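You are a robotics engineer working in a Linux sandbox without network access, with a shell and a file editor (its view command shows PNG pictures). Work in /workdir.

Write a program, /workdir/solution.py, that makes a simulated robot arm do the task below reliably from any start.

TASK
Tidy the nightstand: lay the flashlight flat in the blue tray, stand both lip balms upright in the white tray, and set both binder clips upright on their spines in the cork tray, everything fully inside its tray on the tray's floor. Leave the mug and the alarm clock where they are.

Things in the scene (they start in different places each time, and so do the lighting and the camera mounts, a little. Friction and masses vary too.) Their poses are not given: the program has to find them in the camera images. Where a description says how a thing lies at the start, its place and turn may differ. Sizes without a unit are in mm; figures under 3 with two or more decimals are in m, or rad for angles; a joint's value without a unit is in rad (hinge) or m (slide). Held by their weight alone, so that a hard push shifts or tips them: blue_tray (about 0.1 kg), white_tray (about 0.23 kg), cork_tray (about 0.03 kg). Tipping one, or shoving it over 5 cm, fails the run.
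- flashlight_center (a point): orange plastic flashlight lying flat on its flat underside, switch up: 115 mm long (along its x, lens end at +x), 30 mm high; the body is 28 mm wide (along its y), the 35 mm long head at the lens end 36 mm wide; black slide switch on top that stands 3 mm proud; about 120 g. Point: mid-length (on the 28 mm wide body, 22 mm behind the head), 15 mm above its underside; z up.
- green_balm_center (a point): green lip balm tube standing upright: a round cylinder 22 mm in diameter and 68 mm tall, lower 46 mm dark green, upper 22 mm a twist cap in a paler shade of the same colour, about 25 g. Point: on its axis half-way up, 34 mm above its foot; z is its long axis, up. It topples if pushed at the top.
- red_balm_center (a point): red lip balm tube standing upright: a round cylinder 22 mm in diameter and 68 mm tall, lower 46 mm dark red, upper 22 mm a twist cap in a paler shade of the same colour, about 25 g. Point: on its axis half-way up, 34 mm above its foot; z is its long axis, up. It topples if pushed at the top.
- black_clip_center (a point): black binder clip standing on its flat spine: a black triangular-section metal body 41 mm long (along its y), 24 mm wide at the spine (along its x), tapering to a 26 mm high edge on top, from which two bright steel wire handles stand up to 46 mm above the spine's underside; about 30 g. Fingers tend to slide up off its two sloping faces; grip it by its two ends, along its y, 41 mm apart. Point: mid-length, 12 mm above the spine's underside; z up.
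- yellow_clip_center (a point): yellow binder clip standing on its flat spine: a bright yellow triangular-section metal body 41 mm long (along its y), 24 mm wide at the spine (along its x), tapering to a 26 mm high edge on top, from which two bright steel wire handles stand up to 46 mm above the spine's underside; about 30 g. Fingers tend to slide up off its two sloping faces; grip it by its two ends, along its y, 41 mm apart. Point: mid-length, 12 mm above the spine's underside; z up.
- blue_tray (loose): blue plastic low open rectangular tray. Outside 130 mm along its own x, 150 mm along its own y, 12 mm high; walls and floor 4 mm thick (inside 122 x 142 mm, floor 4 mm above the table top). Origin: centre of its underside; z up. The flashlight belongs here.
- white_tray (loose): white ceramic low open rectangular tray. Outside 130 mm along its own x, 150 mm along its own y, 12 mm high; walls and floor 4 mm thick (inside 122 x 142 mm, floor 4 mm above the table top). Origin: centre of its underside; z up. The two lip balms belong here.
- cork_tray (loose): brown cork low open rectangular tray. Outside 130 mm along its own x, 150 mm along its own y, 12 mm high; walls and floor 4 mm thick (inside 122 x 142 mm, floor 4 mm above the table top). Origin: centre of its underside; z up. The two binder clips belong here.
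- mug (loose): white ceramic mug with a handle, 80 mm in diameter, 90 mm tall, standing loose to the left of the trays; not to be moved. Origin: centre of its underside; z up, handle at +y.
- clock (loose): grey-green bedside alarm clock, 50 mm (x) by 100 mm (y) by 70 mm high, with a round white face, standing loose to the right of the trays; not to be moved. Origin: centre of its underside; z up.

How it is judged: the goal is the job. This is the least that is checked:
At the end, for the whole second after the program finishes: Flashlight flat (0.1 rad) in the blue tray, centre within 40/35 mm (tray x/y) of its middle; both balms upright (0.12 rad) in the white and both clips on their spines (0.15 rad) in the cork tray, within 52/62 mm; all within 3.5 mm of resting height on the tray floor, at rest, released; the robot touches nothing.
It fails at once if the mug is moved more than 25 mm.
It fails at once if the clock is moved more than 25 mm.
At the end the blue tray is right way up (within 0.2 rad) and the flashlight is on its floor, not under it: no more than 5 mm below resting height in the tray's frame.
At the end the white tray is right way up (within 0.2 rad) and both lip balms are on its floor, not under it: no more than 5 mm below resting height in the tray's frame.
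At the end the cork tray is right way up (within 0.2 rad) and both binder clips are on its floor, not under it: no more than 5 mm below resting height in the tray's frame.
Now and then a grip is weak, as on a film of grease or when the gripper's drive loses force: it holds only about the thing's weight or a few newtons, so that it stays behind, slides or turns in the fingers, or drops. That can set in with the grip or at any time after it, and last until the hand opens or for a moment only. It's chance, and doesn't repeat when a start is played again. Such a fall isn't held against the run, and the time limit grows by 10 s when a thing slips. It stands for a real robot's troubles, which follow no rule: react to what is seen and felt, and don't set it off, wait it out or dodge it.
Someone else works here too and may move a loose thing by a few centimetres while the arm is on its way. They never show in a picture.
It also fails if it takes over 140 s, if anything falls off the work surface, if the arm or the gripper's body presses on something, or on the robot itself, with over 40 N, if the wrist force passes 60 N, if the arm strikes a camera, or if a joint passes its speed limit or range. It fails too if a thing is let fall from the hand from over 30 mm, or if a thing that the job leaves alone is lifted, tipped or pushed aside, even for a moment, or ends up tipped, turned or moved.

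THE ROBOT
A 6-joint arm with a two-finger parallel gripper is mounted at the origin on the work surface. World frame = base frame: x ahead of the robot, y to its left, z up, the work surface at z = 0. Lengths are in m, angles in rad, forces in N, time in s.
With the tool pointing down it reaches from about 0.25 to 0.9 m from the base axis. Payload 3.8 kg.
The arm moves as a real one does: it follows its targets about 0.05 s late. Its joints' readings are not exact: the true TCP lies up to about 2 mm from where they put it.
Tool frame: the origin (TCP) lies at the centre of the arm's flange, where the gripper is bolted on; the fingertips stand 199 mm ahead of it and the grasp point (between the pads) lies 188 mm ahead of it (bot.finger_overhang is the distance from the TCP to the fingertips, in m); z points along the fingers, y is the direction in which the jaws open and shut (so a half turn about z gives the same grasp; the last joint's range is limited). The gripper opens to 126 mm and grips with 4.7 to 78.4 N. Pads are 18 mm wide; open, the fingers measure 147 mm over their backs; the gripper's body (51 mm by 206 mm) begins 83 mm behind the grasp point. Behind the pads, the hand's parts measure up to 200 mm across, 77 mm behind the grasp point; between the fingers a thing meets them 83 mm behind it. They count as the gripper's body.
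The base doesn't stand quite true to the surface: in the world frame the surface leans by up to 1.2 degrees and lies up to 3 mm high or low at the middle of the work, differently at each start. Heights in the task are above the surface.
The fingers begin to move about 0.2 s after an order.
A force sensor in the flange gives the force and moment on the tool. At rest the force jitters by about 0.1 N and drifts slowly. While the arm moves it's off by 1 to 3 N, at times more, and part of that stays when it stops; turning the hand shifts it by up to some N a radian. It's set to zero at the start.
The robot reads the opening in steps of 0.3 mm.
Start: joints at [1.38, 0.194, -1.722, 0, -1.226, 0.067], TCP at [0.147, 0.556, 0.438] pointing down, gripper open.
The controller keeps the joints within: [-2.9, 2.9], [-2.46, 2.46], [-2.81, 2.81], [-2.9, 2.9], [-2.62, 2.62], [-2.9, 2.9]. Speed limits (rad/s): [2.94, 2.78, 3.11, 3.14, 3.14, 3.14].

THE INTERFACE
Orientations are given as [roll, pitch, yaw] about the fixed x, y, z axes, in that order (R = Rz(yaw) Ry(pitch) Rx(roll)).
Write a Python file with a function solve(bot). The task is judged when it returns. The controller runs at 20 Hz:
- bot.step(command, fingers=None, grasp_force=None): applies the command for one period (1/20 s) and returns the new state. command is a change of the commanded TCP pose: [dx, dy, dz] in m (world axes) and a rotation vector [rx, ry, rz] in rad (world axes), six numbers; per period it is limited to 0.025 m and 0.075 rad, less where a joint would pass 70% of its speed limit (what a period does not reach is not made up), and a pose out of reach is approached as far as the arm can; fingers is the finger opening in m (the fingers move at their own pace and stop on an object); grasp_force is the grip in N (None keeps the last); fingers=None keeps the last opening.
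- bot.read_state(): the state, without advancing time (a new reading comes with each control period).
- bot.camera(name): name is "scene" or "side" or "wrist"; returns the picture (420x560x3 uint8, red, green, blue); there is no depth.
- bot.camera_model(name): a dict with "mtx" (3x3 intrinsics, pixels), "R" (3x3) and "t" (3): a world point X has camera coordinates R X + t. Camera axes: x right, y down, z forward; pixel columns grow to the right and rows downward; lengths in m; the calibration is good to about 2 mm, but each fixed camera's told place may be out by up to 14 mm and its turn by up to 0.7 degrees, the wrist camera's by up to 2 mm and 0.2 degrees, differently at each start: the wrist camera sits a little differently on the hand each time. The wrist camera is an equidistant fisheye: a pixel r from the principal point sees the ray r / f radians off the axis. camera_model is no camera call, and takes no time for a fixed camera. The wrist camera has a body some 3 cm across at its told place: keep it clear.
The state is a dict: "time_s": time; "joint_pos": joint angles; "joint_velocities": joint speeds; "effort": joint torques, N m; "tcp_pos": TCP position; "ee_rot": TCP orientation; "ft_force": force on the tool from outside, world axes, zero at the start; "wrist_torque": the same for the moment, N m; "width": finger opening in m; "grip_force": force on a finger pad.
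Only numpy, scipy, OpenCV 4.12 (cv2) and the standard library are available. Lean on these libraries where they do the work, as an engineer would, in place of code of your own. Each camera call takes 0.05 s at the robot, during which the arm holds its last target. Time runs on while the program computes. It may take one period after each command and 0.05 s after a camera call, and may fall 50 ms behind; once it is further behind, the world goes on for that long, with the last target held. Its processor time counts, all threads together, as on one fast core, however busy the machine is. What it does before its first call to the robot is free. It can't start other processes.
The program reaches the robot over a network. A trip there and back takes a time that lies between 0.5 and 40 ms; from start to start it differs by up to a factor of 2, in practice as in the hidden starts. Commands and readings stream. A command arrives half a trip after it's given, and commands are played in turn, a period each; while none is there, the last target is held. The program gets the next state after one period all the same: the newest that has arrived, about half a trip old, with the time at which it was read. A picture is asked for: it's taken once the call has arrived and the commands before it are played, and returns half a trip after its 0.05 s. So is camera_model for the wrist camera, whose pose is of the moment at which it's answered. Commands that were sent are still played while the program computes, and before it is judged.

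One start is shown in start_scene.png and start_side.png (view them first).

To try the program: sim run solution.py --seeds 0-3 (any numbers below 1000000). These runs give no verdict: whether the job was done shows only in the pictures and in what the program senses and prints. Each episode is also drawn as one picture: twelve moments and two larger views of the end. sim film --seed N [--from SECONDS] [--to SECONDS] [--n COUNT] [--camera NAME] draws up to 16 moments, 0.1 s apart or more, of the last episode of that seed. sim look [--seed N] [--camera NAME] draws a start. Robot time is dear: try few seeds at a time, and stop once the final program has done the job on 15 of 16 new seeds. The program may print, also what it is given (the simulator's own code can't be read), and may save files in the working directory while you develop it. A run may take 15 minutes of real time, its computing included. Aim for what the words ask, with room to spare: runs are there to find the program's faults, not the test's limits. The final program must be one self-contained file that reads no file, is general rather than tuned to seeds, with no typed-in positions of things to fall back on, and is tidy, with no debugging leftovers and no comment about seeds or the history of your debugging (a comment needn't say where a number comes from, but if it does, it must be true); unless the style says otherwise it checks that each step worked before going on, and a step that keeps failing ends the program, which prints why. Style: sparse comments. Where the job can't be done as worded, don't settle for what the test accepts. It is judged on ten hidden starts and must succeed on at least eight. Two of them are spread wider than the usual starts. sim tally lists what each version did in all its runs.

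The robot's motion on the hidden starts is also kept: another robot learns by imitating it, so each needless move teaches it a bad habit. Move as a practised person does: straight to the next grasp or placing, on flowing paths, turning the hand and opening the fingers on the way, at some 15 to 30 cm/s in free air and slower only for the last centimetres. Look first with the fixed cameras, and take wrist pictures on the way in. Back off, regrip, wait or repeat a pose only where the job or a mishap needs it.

View /workdir/start_scene.png

View /workdir/start_side.png

```bash
cd /workdir; ls -la; sim --help; sim run --help; sim look --help; sim film --help; nproc; python3 -V
```

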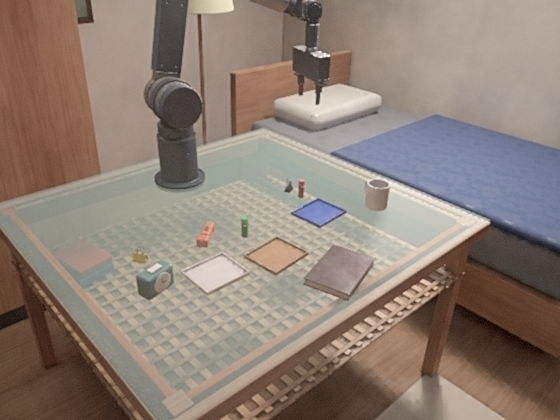

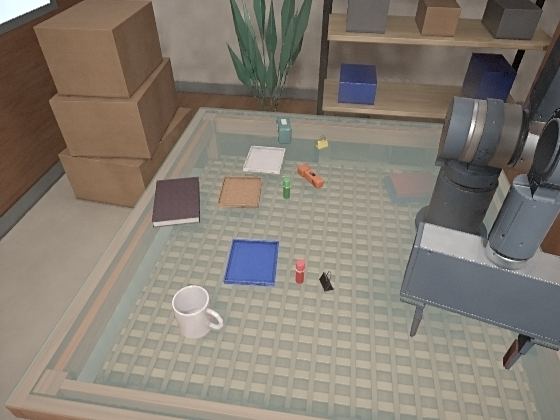

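```text
total 656
drwxr-xr-x  3 agent agent   4096 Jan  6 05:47 .
drwxr-xr-x 23 root  root    4096 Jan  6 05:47 ..
drwxr-xr-x  2 agent agent   4096 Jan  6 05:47 pics
-rw-r--r--  1 agent agent 333114 Jan  1  1970 start_scene.png
-rw-r--r--  1 agent agent 322528 Jan  1  1970 start_side.png
usage: sim [-h] {run,look,film,tally} ...

positional arguments:
  {run,look,film,tally}

options:
  -h, --help            show this help message and exit
usage: sim run [-h] [--seeds SEEDS] [--film] program

positional arguments:
  program

options:
  -h, --help     show this help message and exit
  --seeds SEEDS
  --film
usage: sim look [-h] [--seed SEED] [--camera CAMERA]

options:
  -h, --help       show this help message and exit
  --seed SEED
  --camera CAMERA
usage: sim film [-h] [--seed SEED] [--from START] [--to STOP] [--n N]
                [--camera CAMERA]

options:
  -h, --help       show this help message and exit
  --seed SEED
  --from START
  --to STOP
  --n N
  --camera CAMERA
4
Python 3.13.15
```

```bash
cd /workdir; time sim look --seed 1; sim look --seed 1 --camera wrist; sim look --seed 2 --camera side; ls -la pics; sim tally; python3 -c "import matplotlib; print(1)"; pip list 2>/dev/null
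```

```text
picture: /workdir/pics/look_1.png
picture: /workdir/pics/look_2.png
picture: /workdir/pics/look_3.png
total 968
drwxr-xr-x 2 agent agent   4096 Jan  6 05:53 .
drwxr-xr-x 3 agent agent   4096 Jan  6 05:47 ..
-rw-r--r-- 1 agent agent 335051 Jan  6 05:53 look_1.png
-rw-r--r-- 1 agent agent 315975 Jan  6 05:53 look_2.png
-rw-r--r-- 1 agent agent 327299 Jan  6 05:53 look_3.png
no runs yet

real	0m2.263s
user	0m0.048s
sys	0m0.000s
Traceback (most recent call last):
  File "<string>", line 1, in <module>
    import matplotlib; print(1)
    ^^^^^^^^^^^^^^^^^
ModuleNotFoundError: No module named 'matplotlib'
```

View /workdir/pics/look_1.png

View /workdir/pics/look_2.png

View /workdir/pics/look_3.png

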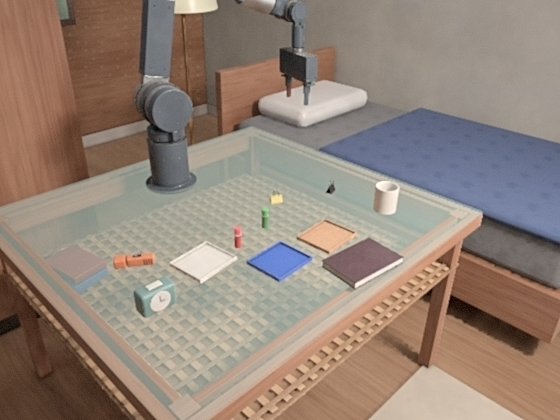

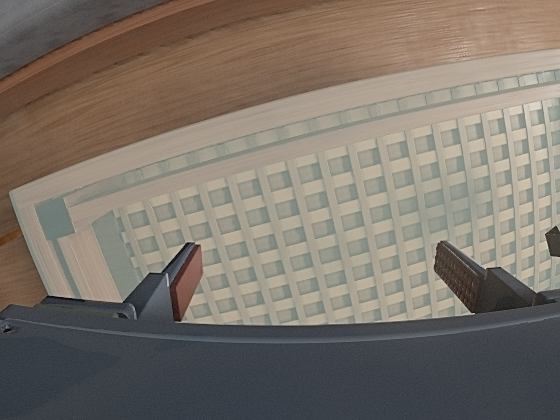

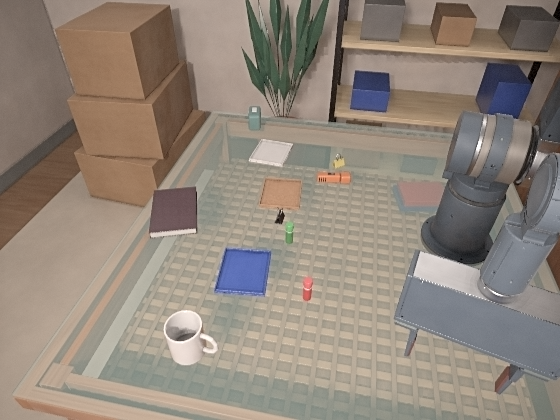

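```bash
mkdir -p /workdir/data; cd /workdir; cat > probe0.py <<'E'
import numpy as np, pickle, glob
def solve(bot):
    np.set_printoptions(precision=4,suppress=True)
    s=bot.read_state(); d={'state':s}
    for n in ('scene','side','wrist'):
        d[n]=(bot.camera(n),bot.camera_model(n))
    k=len(glob.glob('/workdir/data/start_*.pkl'))
    import os
    pickle.dump(d,open('data/start_%s.pkl'%(abs(int(d['scene'][1]['t'][0]*1e7))),'wb'))
    print(s, bot.finger_overhang, [a for a in dir(bot) if a[0]!='_'])
    for n in ('scene','side','wrist'):
        m=d[n][1]; R=np.array(m['R']); print(n,m.keys(),np.array(m['mtx']).ravel(),R.ravel(),-R.T@np.array(m['t']))
    print(abs(int(d['scene'][1]['t'][0]*1e7)), bot.read_state()['time_s'])
E
time sim run probe0.py --seeds 0-1; ls data
```

```text
seed 0: ran (1.51 s)
  peaks (forces smoothed over 0.04 s; joint_speed as a share of its limit): {'wrist_N': 0.02, 'joint_speed': 0.0}
  printed:
    {'time_s': 0.0, 'joint_pos': array([ 1.3802,  0.1942, -1.7238,  0.0001, -1.2257,  0.0672]), 'joint_velocities': array([ 0.0006, -0.0003, -0.0015,  0.0001, -0.0008, -0.0003]), 'effort': array([ -0.0182, -34.7238,  23.3387,  -0.8861,  -0.0186,   0.0025]), 'tcp_pos': array([0.1465, 0.5556, 0.4366]), 'ee_rot': array([3.1415, 0.0021, 1.313 ]), 'ft_force': array([0., 0., 0.]), 'wrist_torque': array([-0.    , -0.0005,  0.0003]), 'grip_force': 0.0, 'width': 0.126048} 0.1992 ['Unreachable', 'camera', 'camera_model', 'finger_overhang', 'read_state', 'step']
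    scene dict_keys(['mtx', 'R', 't']) [502.681    0.     268.9296   0.     502.681  210.93     0.       0.
       1.    ] [ 0.6931  0.7208  0.0112  0.3657 -0.3382 -0.8671 -0.6212  0.6051 -0.498 ] [ 1.5304 -0.96    0.8936]
    side dict_keys(['mtx', 'R', 't']) [396.0517   0.     280.5218   0.     396.0517 206.6785   0.       0.
       1.    ] [-0.9821 -0.1872  0.0193 -0.1358  0.634  -0.7613  0.1303 -0.7503 -0.6481] [0.3619 0.8874 0.786 ]
    wrist dict_keys(['mtx', 'R', 't']) [370.6794   0.     280.9332   0.     370.6794 204.6458   0.       0.
       1.    ] [ 0.9669 -0.2552 -0.001  -0.2467 -0.9356  0.2526 -0.0654 -0.244  -0.9676] [0.1445 0.6323 0.4171]
    3787312 0.2
seed 1: ran (1.53 s)
  peaks (forces smoothed over 0.04 s; joint_speed as a share of its limit): {'wrist_N': 0.03, 'joint_speed': 0.0}
  printed:
    {'time_s': 0.0, 'joint_pos': array([ 1.3802,  0.1942, -1.7238,  0.0001, -1.2257,  0.0672]), 'joint_velocities': array([-0.0003,  0.0003, -0.0015, -0.0002,  0.0017,  0.001 ]), 'effort': array([ -0.6044, -34.0774,  23.5048,  -0.9276,   0.0284,   0.0057]), 'tcp_pos': array([0.1465, 0.5556, 0.4366]), 'ee_rot': array([3.1415, 0.0022, 1.313 ]), 'ft_force': array([0., 0., 0.]), 'wrist_torque': array([0.006 , 0.004 , 0.0023]), 'grip_force': 0.0, 'width': 0.126048} 0.1992 ['Unreachable', 'camera', 'camera_model', 'finger_overhang', 'read_state', 'step']
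    scene dict_keys(['mtx', 'R', 't']) [502.681    0.     268.9296   0.     502.681  210.93     0.       0.
       1.    ] [ 0.6968  0.7172 -0.001   0.3436 -0.335  -0.8773 -0.6296  0.611  -0.4799] [ 1.5504 -0.9681  0.84  ]
    side dict_keys(['mtx', 'R', 't']) [396.0517   0.     280.5218   0.     396.0517 206.6785   0.       0.
       1.    ] [-0.9882 -0.1531  0.0032 -0.1009  0.6351 -0.7658  0.1152 -0.7571 -0.643 ] [0.3745 0.9104 0.7903]
    wrist dict_keys(['mtx', 'R', 't']) [370.6794   0.     280.9332   0.     370.6794 204.6458   0.       0.
       1.    ] [ 0.9669 -0.2552 -0.001  -0.2467 -0.9356  0.2526 -0.0654 -0.244  -0.9676] [0.1445 0.6323 0.4171]
    3851165 0.225
2 run
start_3787312.pkl
start_3851165.pkl

real	0m5.365s
user	0m0.057s
sys	0m0.022s
```

```bash
cd /workdir; mv data/start_3787312.pkl data/s0.pkl; mv data/start_3851165.pkl data/s1.pkl
cat > probe0.py <<'E'
import numpy as np, pickle
def solve(bot):
    d={'state':bot.read_state()}
    for n in ('scene','side'):
        d[n]=(bot.camera(n),bot.camera_model(n))
    pickle.dump(d,open('data/tmp.pkl','wb'))
E
for s in $(seq 2 23); do sim run probe0.py --seeds $s >/dev/null; mv data/tmp.pkl data/s$s.pkl; done
cat > top.py <<'E'
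import numpy as np,cv2,pickle,sys
def top(img,m,z=0,res=0.003):
    xs=np.arange(1.0,0.1,-res); ys=np.arange(0.65,-0.65,-res)
    X,Y=np.meshgrid(xs,ys,indexing='ij'); P=np.stack([X,Y,0*X+z],-1)@np.array(m['R']).T+m['t']
    p=P@np.array(m['mtx']).T; p=(p[...,:2]/p[...,2:]).astype('f4')
    return cv2.remap(img,p[...,0],p[...,1],cv2.INTER_LINEAR)
if __name__=='__main__':
  for k in range(2):
    T=[]
    for s in range(12*k,12*k+12):
        d=pickle.load(open(f'data/s{s}.pkl','rb')); t=top(*d['side'])[...,::-1].copy(); cv2.putText(t,str(s),(5,20),0,.7,(0,0,255),2);T.append(t)
    cv2.imwrite(f'pics/top{k}.png',np.vstack([np.hstack(T[i:i+3]) for i in range(0,12,3)]))
E
python3 top.py
```

View /workdir/pics/top0.png

View /workdir/pics/top1.png

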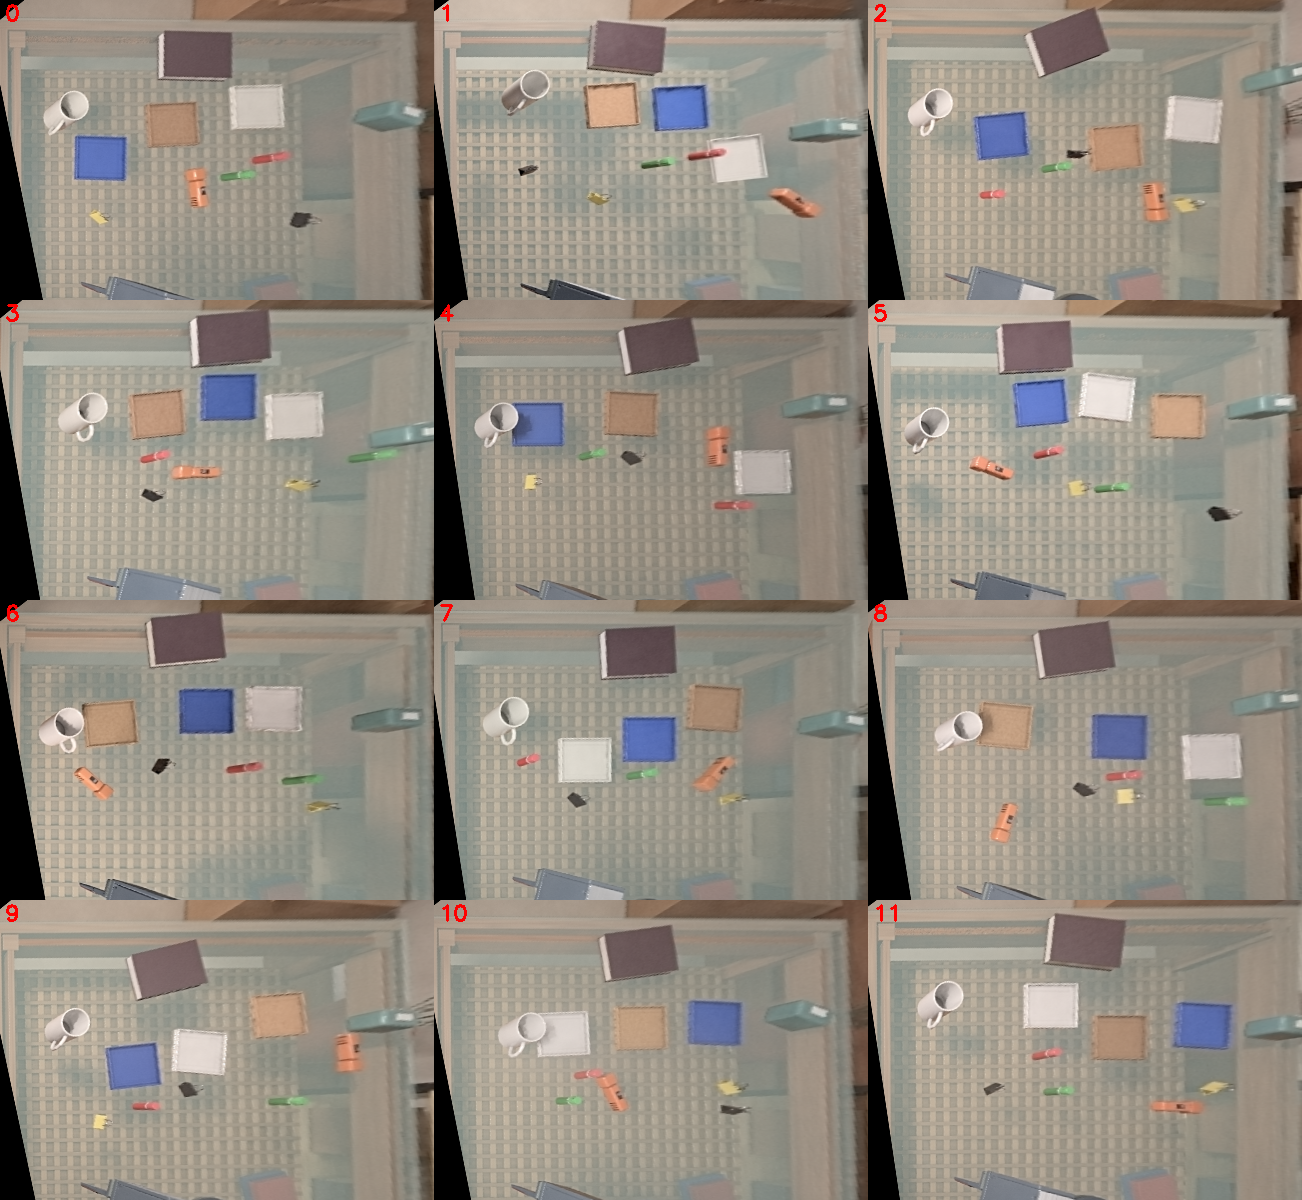

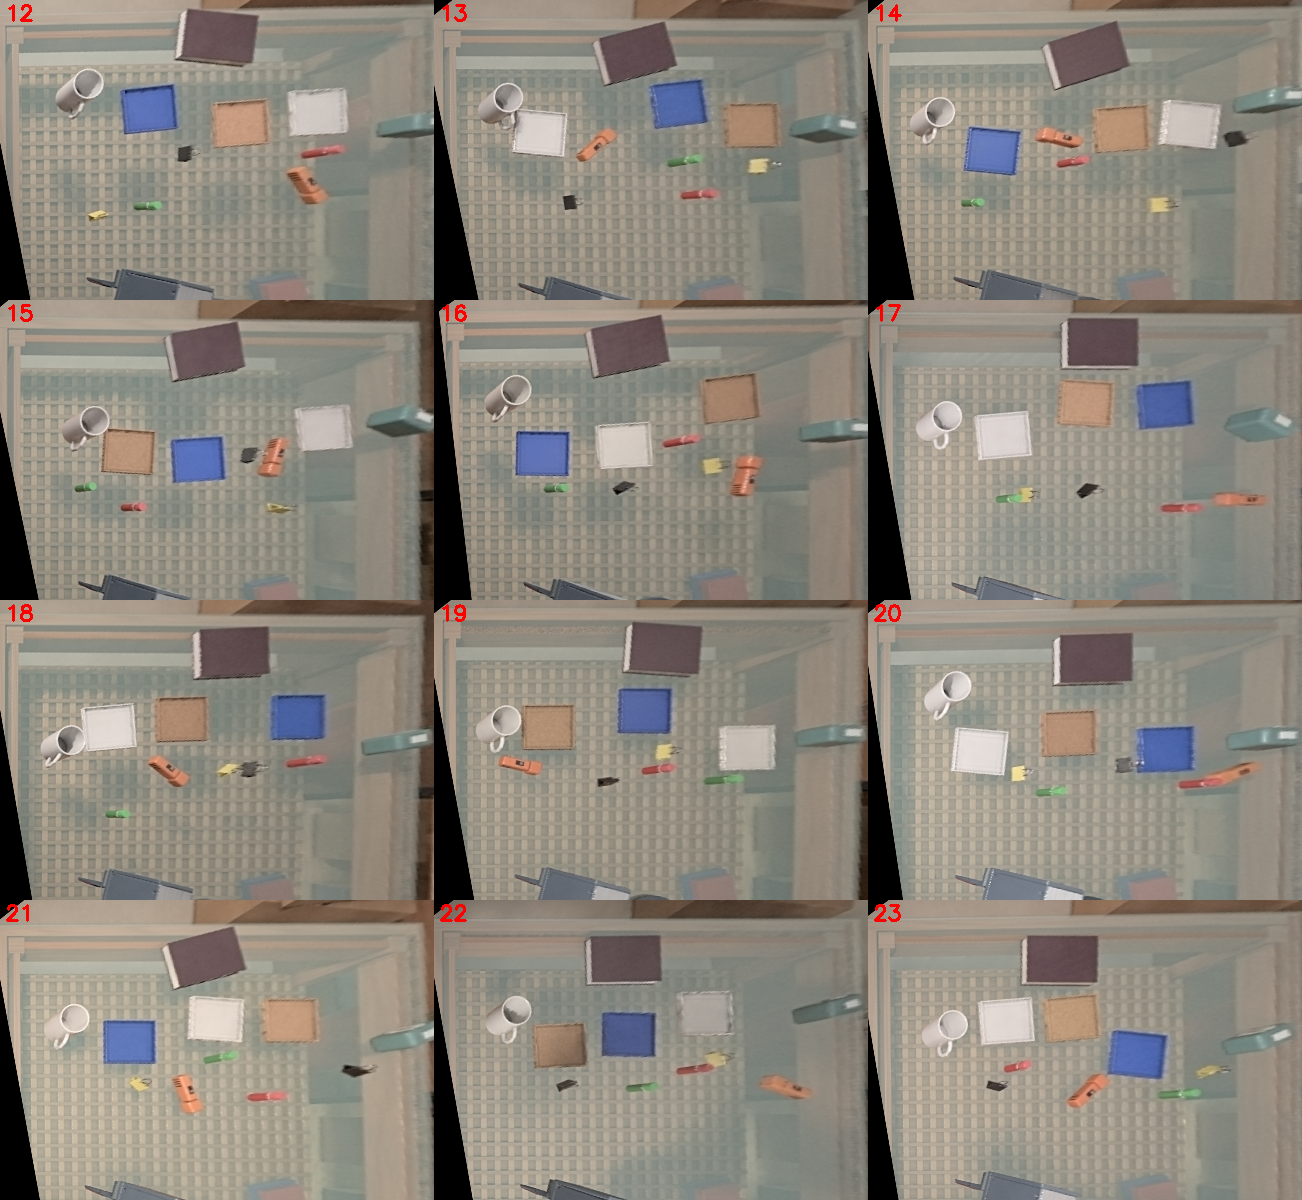

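```bash
cd /workdir; cat > probe1.py <<'E'
import numpy as np, pickle
from scipy.spatial.transform import Rotation as Ro
def solve(bot):
    s=bot.read_state(); P=[s['tcp_pos'].copy(),Ro.from_euler('xyz',s['ee_rot'])]; log=[s]; shots=[]; cmds=[]
    m0=bot.camera_model('wrist')
    def shot(model=True):
        t0=bot.read_state(); im=bot.camera('wrist'); t1=bot.read_state(); m=bot.camera_model('wrist') if model else None; t2=bot.read_state()
        log.extend([t1,t2]); shots.append((im,m,t0,t1,t2)); print(t0['time_s'],t1['time_s'],t2['time_s'],t2['joint_pos'].round(2))
    def go(p,yaw,w=None,pics=(),v=.25):
        R=Ro.from_euler('xyz',[np.pi,0,yaw]); d=np.array(p)+[0,0,.199]-P[0]; r=(R*P[1].inv()).as_rotvec()
        n=int(max(np.linalg.norm(d)/v,np.linalg.norm(r)/1.2)*20*1.57)+3
        u=np.diff((1-np.cos(np.linspace(0,np.pi,n+1)))/2)
        for i,k in enumerate(u):
            log.append(bot.step(np.r_[d*k,r*k],w)); P[0]=P[0]+d*k; cmds.append((log[-1]['time_s'],P[0]))
            if i in [int(n*f) for f in pics]: shot(False)
        P[1]=R
        for i in range(6): log.append(bot.step(np.zeros(6))); cmds.append((log[-1]['time_s'],P[0]))
        shot()
    go([.35,.37,.12],.3,.08)
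    go([.35,.37,.06],.3)
    go([.44,.07,.12],0,pics=(.5,.75))
    go([.44,.07,.045],0,.06,pics=(.5,))
    go([.47,-.02,.09],0)
    go([.63,.13,.09],0)
    go([.68,-.11,.09],0,pics=(.6,))
    go([.34,-.22,.10],-.5)
    go([.34,-.22,.06],-.5,0.0)
    for i in range(20): log.append(bot.step(np.zeros(6)))
    shot()
    pickle.dump((m0,log,shots,cmds,bot.camera('scene'),bot.camera('side')),open('data/p1.pkl','wb'))
E
sim run probe1.py --seeds 0; python3 - <<'E'
import pickle,cv2,numpy as np
m0,log,shots,cmds,a,b=pickle.load(open('data/p1.pkl','rb'))
I=[s[0] for s in shots if s[1]]+[a,b]
cv2.imwrite('pics/w.png',np.vstack([np.hstack(I[i:i+3]) for i in range(0,12,3)])[...,::-1])
E
```

View /workdir/pics/w.png

```text
seed 0: ran (18.17 s)
  peaks (forces smoothed over 0.04 s; joint_speed as a share of its limit): {'wrist_N': 2.63, 'joint_speed': 0.17}
  printed:
    2.3083 2.375 2.3917 [ 0.89  0.18 -1.99  0.   -0.96  0.59]
    3.1917 3.25 3.2667 [ 0.89  0.28 -2.03 -0.   -0.84  0.59]
    4.3667 4.4333 4.4333 [ 0.58  0.11 -2.15 -0.   -0.88  0.44]
    4.9833 5.05 5.05 [ 0.34  0.06 -2.16 -0.   -0.93  0.3 ]
    5.85 5.9167 5.9333 [ 0.24  0.05 -2.14 -0.   -0.95  0.25]
    6.2833 6.35 6.35 [ 0.24  0.12 -2.16 -0.   -0.85  0.25]
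    6.9 6.9583 6.975 [ 0.24  0.18 -2.18 -0.   -0.77  0.25]
    8.075 8.1417 8.1583 [ 0.04  0.15 -2.1   0.   -0.89  0.04]
    9.9583 10.025 10.0417 [ 0.27  0.47 -1.67  0.   -0.99  0.26]
    11.0417 11.1083 11.1083 [ 0.01  0.51 -1.62  0.   -1.01  0.02]
    12.0583 12.1167 12.1333 [-0.11  0.56 -1.55  0.   -1.04 -0.1 ]
    14.7833 14.85 14.8667 [-0.48 -0.   -2.24  0.   -0.9   0.02]
    15.5667 15.6333 15.65 [-0.48  0.07 -2.27  0.   -0.8   0.02]
    16.65 16.7167 16.7333 [-0.48  0.07 -2.27  0.   -0.8   0.02]
seed 0 drawn, picture: /workdir/pics/film_25_0.png
1 run
```

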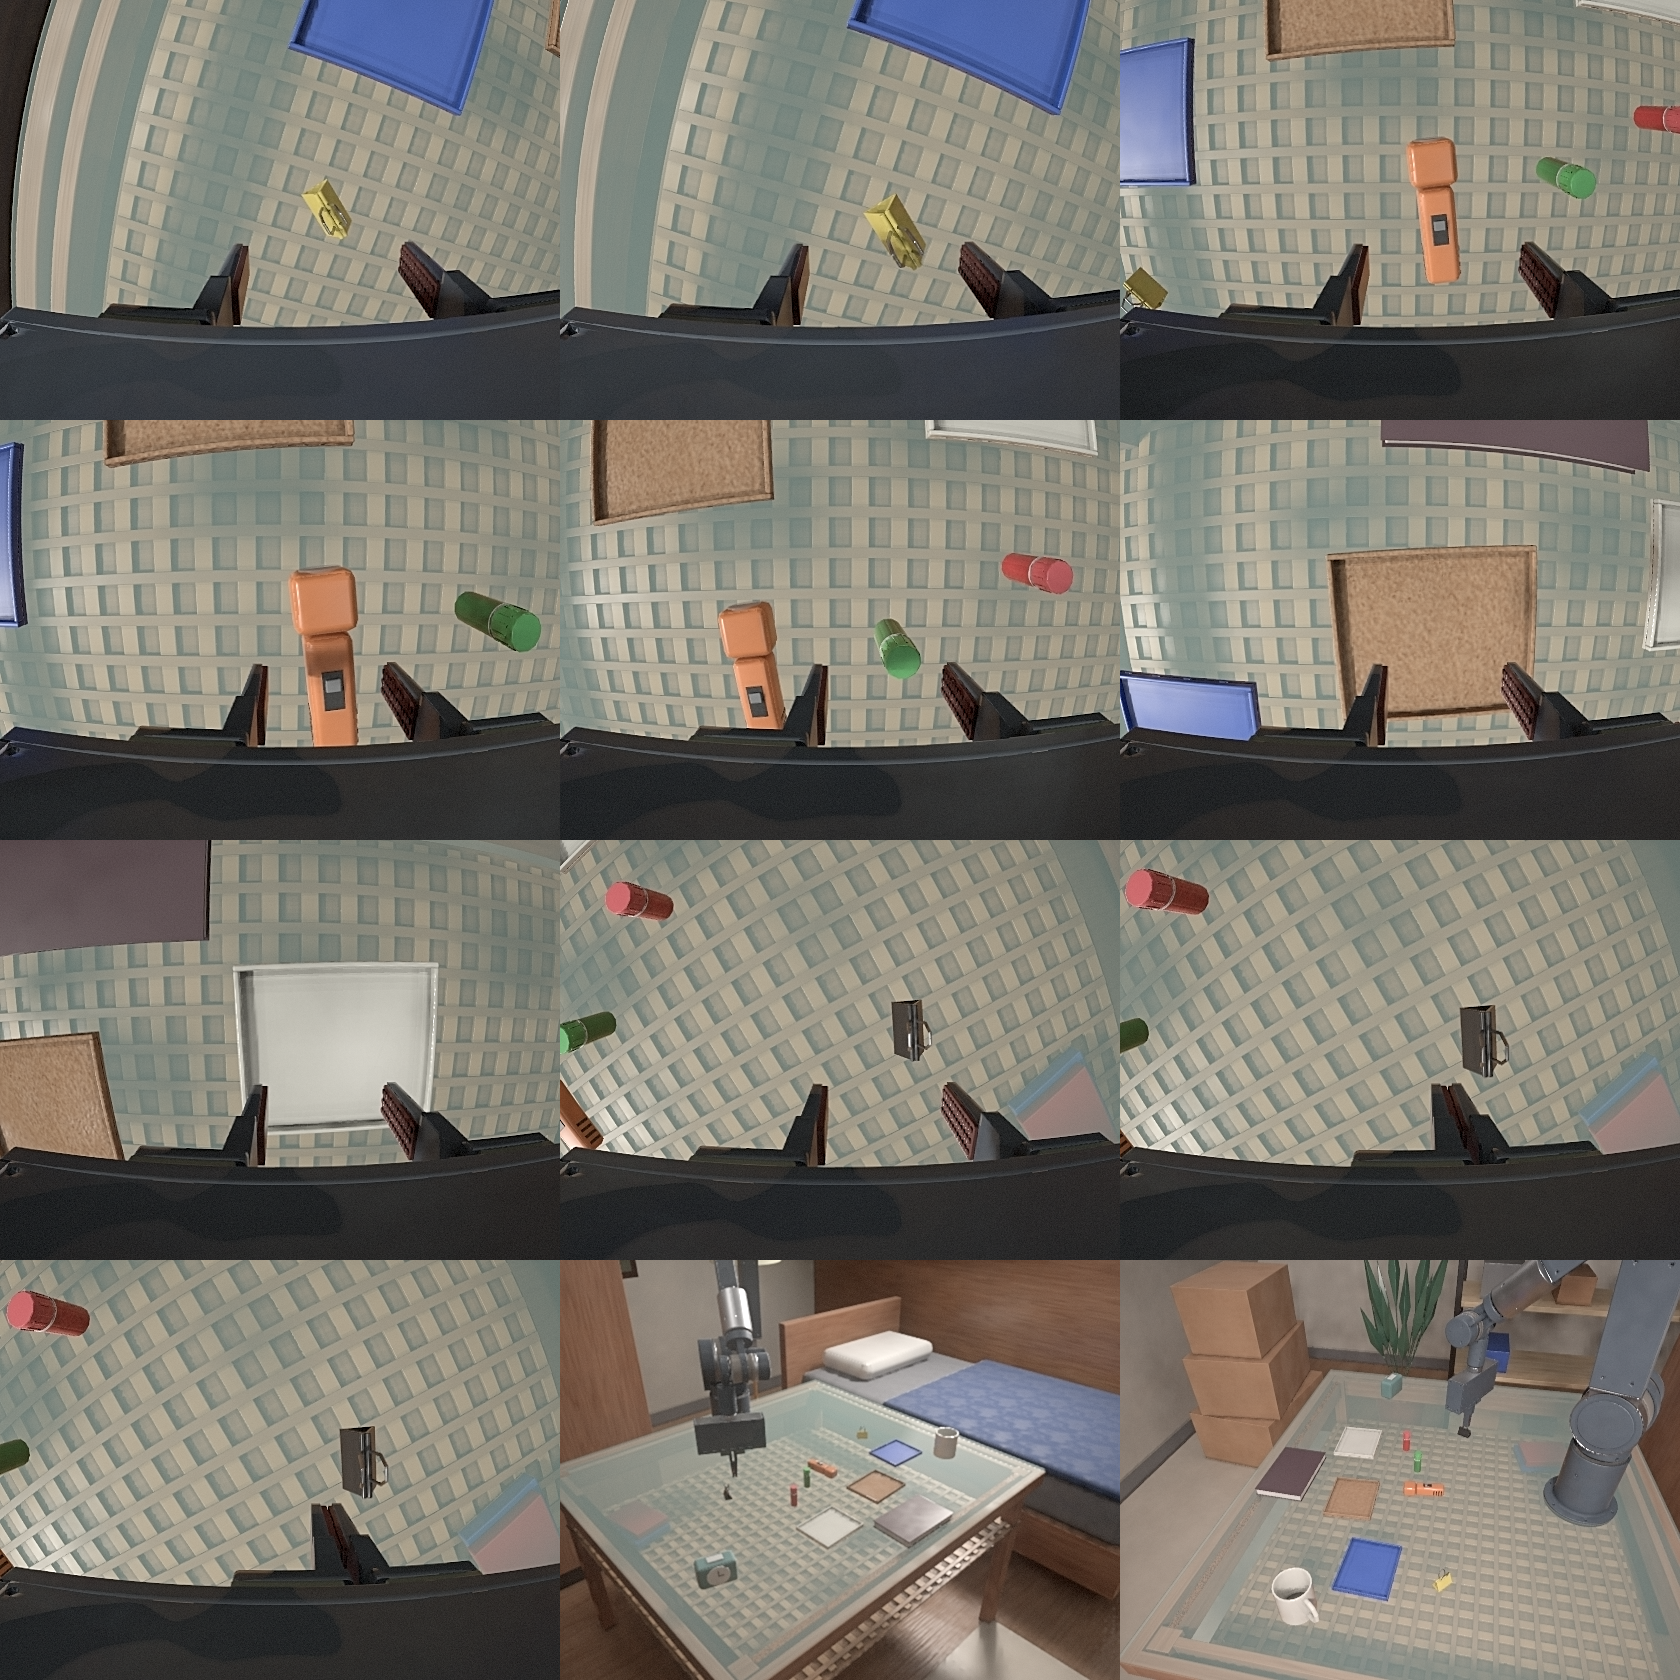

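```bash
cd /workdir; python3 - <<'E'
import pickle,cv2,numpy as np
from top import top
np.set_printoptions(precision=4,suppress=True,linewidth=200)
m0,log,shots,cmds,a,b=pickle.load(open('data/p1.pkl','rb'))
I=[s[0] for s in shots if s[1]]
cr=[(1,335,232),(3,325,215),(3,497,200),(4,478,150),(8,362,200),(2,315,215)]
C=[cv2.resize(I[i][y-75:y+75,x-60:x+60],None,fx=4,fy=4,interpolation=cv2.INTER_CUBIC) for i,x,y in cr]
cv2.imwrite('pics/c.png',np.vstack([np.hstack(C[:3]),np.hstack(C[3:])])[...,::-1])
T=[]
for s in (0,22,7,10,13):
  d=pickle.load(open(f'data/s{s}.pkl','rb')); row=[]
  for n in ('scene','side'):
    t=top(*d[n]); L=np.log(cv2.GaussianBlur(t,(0,0),.7).astype('f4')+8)
    rg=L[...,0]-L[...,1]; bg=L[...,2]-L[...,1]
    rg-=np.median(rg[80:250,60:370]); bg-=np.median(bg[80:250,60:370])
    row+=[t,np.clip(np.stack([128+rg*500,128+0*rg,128+bg*500],-1),0,255).astype('u1')]
  T.append(np.hstack(row))
cv2.imwrite('pics/w.png',np.vstack(T)[...,::-1])
c=dict((t,p) for t,p in cmds)
for s in log[60:125]: print(s['time_s'],s['tcp_pos'],c.get(s['time_s']),s['ee_rot'],s['ft_force'].round(2),round(s['width'],4))
print([(s['time_s'],round(s['width'],4)) for s in log[:20]])
print([(round(s['width'],4),round(s['grip_force'],1)) for s in log[-42:]])
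E
```

View /workdir/pics/c.png

View /workdir/pics/w.png

```text
2.9917 [0.3498 0.3691 0.257 ] [0.35  0.37  0.259] [3.138  0.0031 0.2991] [ 8.1  -6.53  0.49] 0.0799
3.0417 [0.3498 0.3691 0.257 ] [0.35  0.37  0.259] [3.138  0.0031 0.2991] [ 7.9  -6.67 -0.28] 0.0799
3.0917 [0.3498 0.3691 0.257 ] [0.35  0.37  0.259] [3.1381 0.003  0.2991] [ 8.45 -6.26 -0.05] 0.0799
3.1417 [0.3498 0.3691 0.257 ] [0.35  0.37  0.259] [3.1381 0.003  0.2991] [ 8.7  -6.46  0.06] 0.0799
3.1917 [0.3498 0.3691 0.257 ] [0.35  0.37  0.259] [3.1381 0.003  0.2991] [ 8.65 -6.68 -0.23] 0.0799
3.25 [0.3498 0.3691 0.2571] None [3.1381 0.0029 0.2991] [ 8.47 -6.84 -0.15] 0.0799
3.2667 [0.3498 0.3691 0.2572] None [3.1383 0.0027 0.2991] [ 8.62 -6.43  0.09] 0.0799
3.3167 [0.3499 0.3692 0.2576] [0.3501 0.3696 0.2591] [3.1387 0.0021 0.2991] [ 8.27 -6.9  -0.25] 0.0799
3.3667 [0.3499 0.3692 0.2582] [0.3505 0.3684 0.2593] [3.1394 0.0011 0.2991] [ 7.84 -7.21 -0.24] 0.0799
3.4167 [0.35   0.3693 0.259 ] [0.3511 0.3664 0.2597] [ 3.1403 -0.0003  0.2991] [ 7.65 -6.7  -0.42] 0.0799
3.4667 [0.3502 0.3692 0.2603] [0.3519 0.3636 0.2603] [-3.1415 -0.0024  0.2986] [ 7.01 -5.75 -0.31] 0.0799
3.5167 [0.351  0.368  0.2618] [0.353  0.3601 0.261 ] [-3.14   -0.0046  0.2976] [ 7.6  -5.27 -0.5 ] 0.0799
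3.5667 [0.3522 0.3651 0.2629] [0.3543 0.3558 0.2618] [-3.1392 -0.0059  0.2952] [ 7.66 -6.22 -0.09] 0.0799
3.6167 [0.3534 0.3608 0.2637] [0.3558 0.3508 0.2628] [-3.139  -0.0062  0.2911] [ 7.54 -6.26 -0.98] 0.0799
3.6667 [0.355  0.3553 0.2644] [0.3575 0.3451 0.264 ] [-3.139  -0.0062  0.2857] [ 7.45 -5.94 -0.22] 0.0799
3.7167 [0.3567 0.3491 0.2652] [0.3594 0.3387 0.2653] [-3.1391 -0.0062  0.2795] [ 7.58 -6.41 -0.66] 0.0799
3.7667 [0.3588 0.3423 0.2663] [0.3615 0.3317 0.2667] [-3.1388 -0.0067  0.2725] [ 7.96 -6.87  0.08] 0.0799
3.8167 [0.3611 0.3351 0.2675] [0.3638 0.3241 0.2682] [-3.1385 -0.0073  0.265 ] [ 9.23 -6.18 -0.16] 0.0799
3.8667 [0.3634 0.3272 0.269 ] [0.3662 0.316  0.2698] [-3.1393 -0.0061  0.2571] [ 8.22 -6.25 -0.7 ] 0.0799
3.9167 [0.3658 0.3188 0.2707] [0.3688 0.3073 0.2715] [-3.1398 -0.0053  0.2486] [ 8.05 -6.27 -1.01] 0.0799
3.9667 [0.3685 0.3101 0.2724] [0.3716 0.2981 0.2734] [-3.1399 -0.0053  0.2398] [ 7.85 -6.66 -0.77] 0.0799
4.0167 [0.3712 0.301  0.2742] [0.3744 0.2886 0.2753] [-3.1399 -0.0054  0.2306] [ 7.66 -5.66  0.16] 0.0799
4.0667 [0.374  0.2915 0.2762] [0.3774 0.2787 0.2773] [-3.1399 -0.0054  0.2212] [ 8.1  -7.17  0.76] 0.0799
4.1167 [0.377  0.2817 0.2781] [0.3805 0.2684 0.2793] [-3.14   -0.0055  0.2114] [ 8.76 -7.87 -0.11] 0.0799
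4.1667 [0.38   0.2715 0.2802] [0.3836 0.2579 0.2814] [-3.14   -0.0055  0.2013] [ 7.88 -8.03 -0.35] 0.0799
4.2167 [0.3831 0.2611 0.2823] [0.3868 0.2472 0.2836] [-3.14   -0.0056  0.1909] [ 8.79 -7.96  0.52] 0.0799
4.2667 [0.3862 0.2504 0.2845] [0.3901 0.2364 0.2857] [-3.1401 -0.0057  0.1803] [ 8.39 -8.   -0.03] 0.0799
4.3167 [0.3894 0.2395 0.2866] [0.3934 0.2255 0.2879] [-3.1401 -0.0058  0.1695] [ 8.1  -7.24 -0.17] 0.0799
4.3667 [0.3927 0.2286 0.2889] [0.3966 0.2145 0.2901] [-3.1402 -0.0059  0.1586] [ 7.54 -7.49 -0.65] 0.0799
4.4333 [0.3967 0.215  0.2916] None [-3.1401 -0.0063  0.1424] [  8.94 -10.86   0.53] 0.0799
4.4333 [0.3967 0.215  0.2916] None [-3.1401 -0.0063  0.1424] [  8.94 -10.86   0.53] 0.0799
4.4833 [0.3981 0.2107 0.2927] [0.3999 0.2036 0.2923] [-3.1397 -0.007   0.1363] [ 8.05 -6.85 -0.04] 0.0799
4.5333 [0.3996 0.2062 0.2936] [0.4032 0.1928 0.2944] [-3.1402 -0.0061  0.1363] [ 8.09 -5.23 -0.89] 0.0799
4.5833 [0.4023 0.1976 0.295 ] [0.4064 0.1821 0.2966] [-3.1409 -0.0048  0.1299] [ 8.42 -7.19 -0.47] 0.0799
4.6333 [0.4054 0.187  0.297 ] [0.4095 0.1716 0.2987] [-3.1412 -0.0043  0.1193] [ 8.82 -7.65 -0.58] 0.0799
4.6833 [0.4086 0.1759 0.2992] [0.4126 0.1613 0.3007] [-3.1413 -0.0043  0.1077] [ 8.06 -9.95  0.37] 0.0799
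4.7333 [0.4117 0.1651 0.3014] [0.4156 0.1514 0.3027] [-3.1412 -0.0046  0.0964] [ 9.01 -9.14  0.38] 0.0799
4.7833 [0.4148 0.1548 0.3035] [0.4184 0.1419 0.3046] [-3.1412 -0.0049  0.0857] [ 7.99 -9.15 -0.37] 0.0799
4.8333 [0.4177 0.1449 0.3055] [0.4212 0.1327 0.3065] [-3.1412 -0.0051  0.0755] [ 8.88 -8.88 -0.4 ] 0.0799
4.8833 [0.4202 0.1354 0.3071] [0.4238 0.124  0.3082] [-3.1414 -0.0045  0.066 ] [ 9.15 -9.33  0.54] 0.0799
4.9333 [0.4224 0.1263 0.3084] [0.4262 0.1159 0.3098] [ 3.1413 -0.0035  0.0569] [ 9.24 -8.22  0.08] 0.0799
4.9833 [0.4243 0.1177 0.3094] [0.4285 0.1083 0.3113] [ 3.1408 -0.002   0.0484] [ 9.51 -9.53  0.46] 0.0799
5.05 [0.4263 0.1078 0.3104] None [ 3.1402 -0.0001  0.0367] [  9.04 -11.76  -0.07] 0.0799
5.05 [0.4263 0.1078 0.3104] None [ 3.1402 -0.0001  0.0367] [  9.04 -11.76  -0.07] 0.0799
5.1 [0.4268 0.1048 0.3106] [0.4306 0.1013 0.3127] [3.1401 0.0005 0.0327] [ 8.15 -8.68 -0.5 ] 0.0799
5.15 [0.4275 0.102  0.311 ] [0.4325 0.0949 0.314 ] [3.1396 0.0021 0.0335] [ 6.84 -8.33 -1.04] 0.0799
5.2 [0.4293 0.0971 0.3123] [0.4342 0.0892 0.3152] [3.1395 0.0026 0.0301] [ 8.14 -9.37 -1.08] 0.0799
5.25 [0.4318 0.0914 0.314 ] [0.4357 0.0842 0.3162] [3.1398 0.0014 0.0239] [  8.33 -10.77  -0.1 ] 0.0799
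5.3 [0.4342 0.0858 0.3158] [0.437  0.0799 0.317 ] [ 3.1403 -0.0003  0.0173] [ 9.48 -9.6  -0.7 ] 0.0799
5.35 [0.4363 0.081  0.3174] [0.4381 0.0764 0.3177] [ 3.1406 -0.0016  0.0114] [ 8.93 -9.61  0.78] 0.0799
5.4 [0.4378 0.0769 0.3185] [0.4389 0.0736 0.3183] [ 3.1408 -0.0023  0.0068] [ 8.53 -9.56 -0.8 ] 0.0799
5.45 [0.4389 0.0737 0.3192] [0.4395 0.0716 0.3187] [ 3.1408 -0.0025  0.0032] [  8.6  -10.05   0.27] 0.0799
5.5 [0.4396 0.0715 0.3196] [0.4399 0.0704 0.3189] [ 3.1408 -0.0024  0.0008] [  8.47 -10.16  -0.39] 0.0799
5.55 [0.44   0.0701 0.3199] [0.44  0.07  0.319] [ 3.1408 -0.0023 -0.0006] [ 8.85 -9.84  0.28] 0.0799
5.6 [0.4401 0.0695 0.32  ] [0.44  0.07  0.319] [ 3.1407 -0.0022 -0.001 ] [ 8.48 -9.95 -0.26] 0.0799
5.65 [0.4401 0.0695 0.32  ] [0.44  0.07  0.319] [ 3.1407 -0.0022 -0.0009] [ 8.36 -9.4  -0.11] 0.0799
5.7 [0.4401 0.0695 0.32  ] [0.44  0.07  0.319] [ 3.1407 -0.0022 -0.0009] [ 8.37 -9.29 -0.3 ] 0.0799
5.75 [0.4401 0.0695 0.32  ] [0.44  0.07  0.319] [ 3.1407 -0.0022 -0.0009] [ 8.6  -9.48 -0.38] 0.0799
5.8 [0.4401 0.0695 0.32  ] [0.44  0.07  0.319] [ 3.1407 -0.0021 -0.0009] [ 8.51 -9.37 -0.38] 0.0799
5.85 [0.4401 0.0695 0.32  ] [0.44  0.07  0.319] [ 3.1407 -0.0021 -0.0009] [ 8.57 -9.46 -0.31] 0.0799
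5.9167 [0.4401 0.0695 0.32  ] None [ 3.1407 -0.0021 -0.0009] [ 8.74 -9.36 -0.29] 0.0799
5.9333 [0.4401 0.0695 0.32  ] None [ 3.1407 -0.0021 -0.0009] [ 8.62 -9.21 -0.41] 0.0799
5.9833 [0.4401 0.0695 0.32  ] [0.44   0.07   0.3177] [ 3.1407 -0.0021 -0.0009] [ 8.4  -9.45 -0.17] 0.0799
6.0333 [0.4401 0.0695 0.32  ] [0.44  0.07  0.314] [ 3.1407 -0.0021 -0.0009] [ 8.65 -9.43 -0.29] 0.0799
6.0833 [0.4404 0.0696 0.3199] [0.44  0.07  0.308] [ 3.141  -0.0033 -0.0009] [ 6.73 -9.39  0.27] 0.0799
[(0.0, 0.126), (0.0583, 0.126), (0.1083, 0.126), (0.1583, 0.126), (0.2083, 0.126), (0.2583, 0.1236), (0.3083, 0.1154), (0.3583, 0.1055), (0.4083, 0.0945), (0.4583, 0.0855), (0.5083, 0.0817), (0.5583, 0.0808), (0.6083, 0.0802), (0.6583, 0.0802), (0.7083, 0.0799), (0.7583, 0.0799), (0.8083, 0.0799), (0.8583, 0.0799), (0.9083, 0.0799), (0.9583, 0.0799)]
[(0.0599, 0.0), (0.0599, 0.0), (0.0599, 0.0), (0.0599, 0.0), (0.0599, 0.0), (0.0599, 0.0), (0.0599, 0.0), (0.0599, 0.0), (0.0574, 0.0), (0.0493, 0.0), (0.0393, 0.0), (0.0284, 0.0), (0.0172, 0.0), (0.0069, 0.0), (0.0025, 0.0), (0.0009, 0.0), (0.0003, 0.0), (0.0003, 0.0), (0.0003, 0.0), (0.0003, 0.0), (0.0003, 0.0), (0.0003, 0.0), (0.0003, 0.0), (0.0003, 0.0), (0.0003, 0.0), (0.0003, 0.0), (0.0003, 0.0), (0.0003, 0.0), (0.0003, 0.0), (0.0003, 0.0), (0.0003, 0.0), (0.0003, 0.0), (0.0003, 0.0), (0.0003, 0.0), (0.0003, 0.0), (0.0003, 0.0), (0.0003, 0.0), (0.0003, 0.0), (0.0003, 0.0), (0.0003, 0.0), (0.0003, 0.0), (0.0003, 0.0)]
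```

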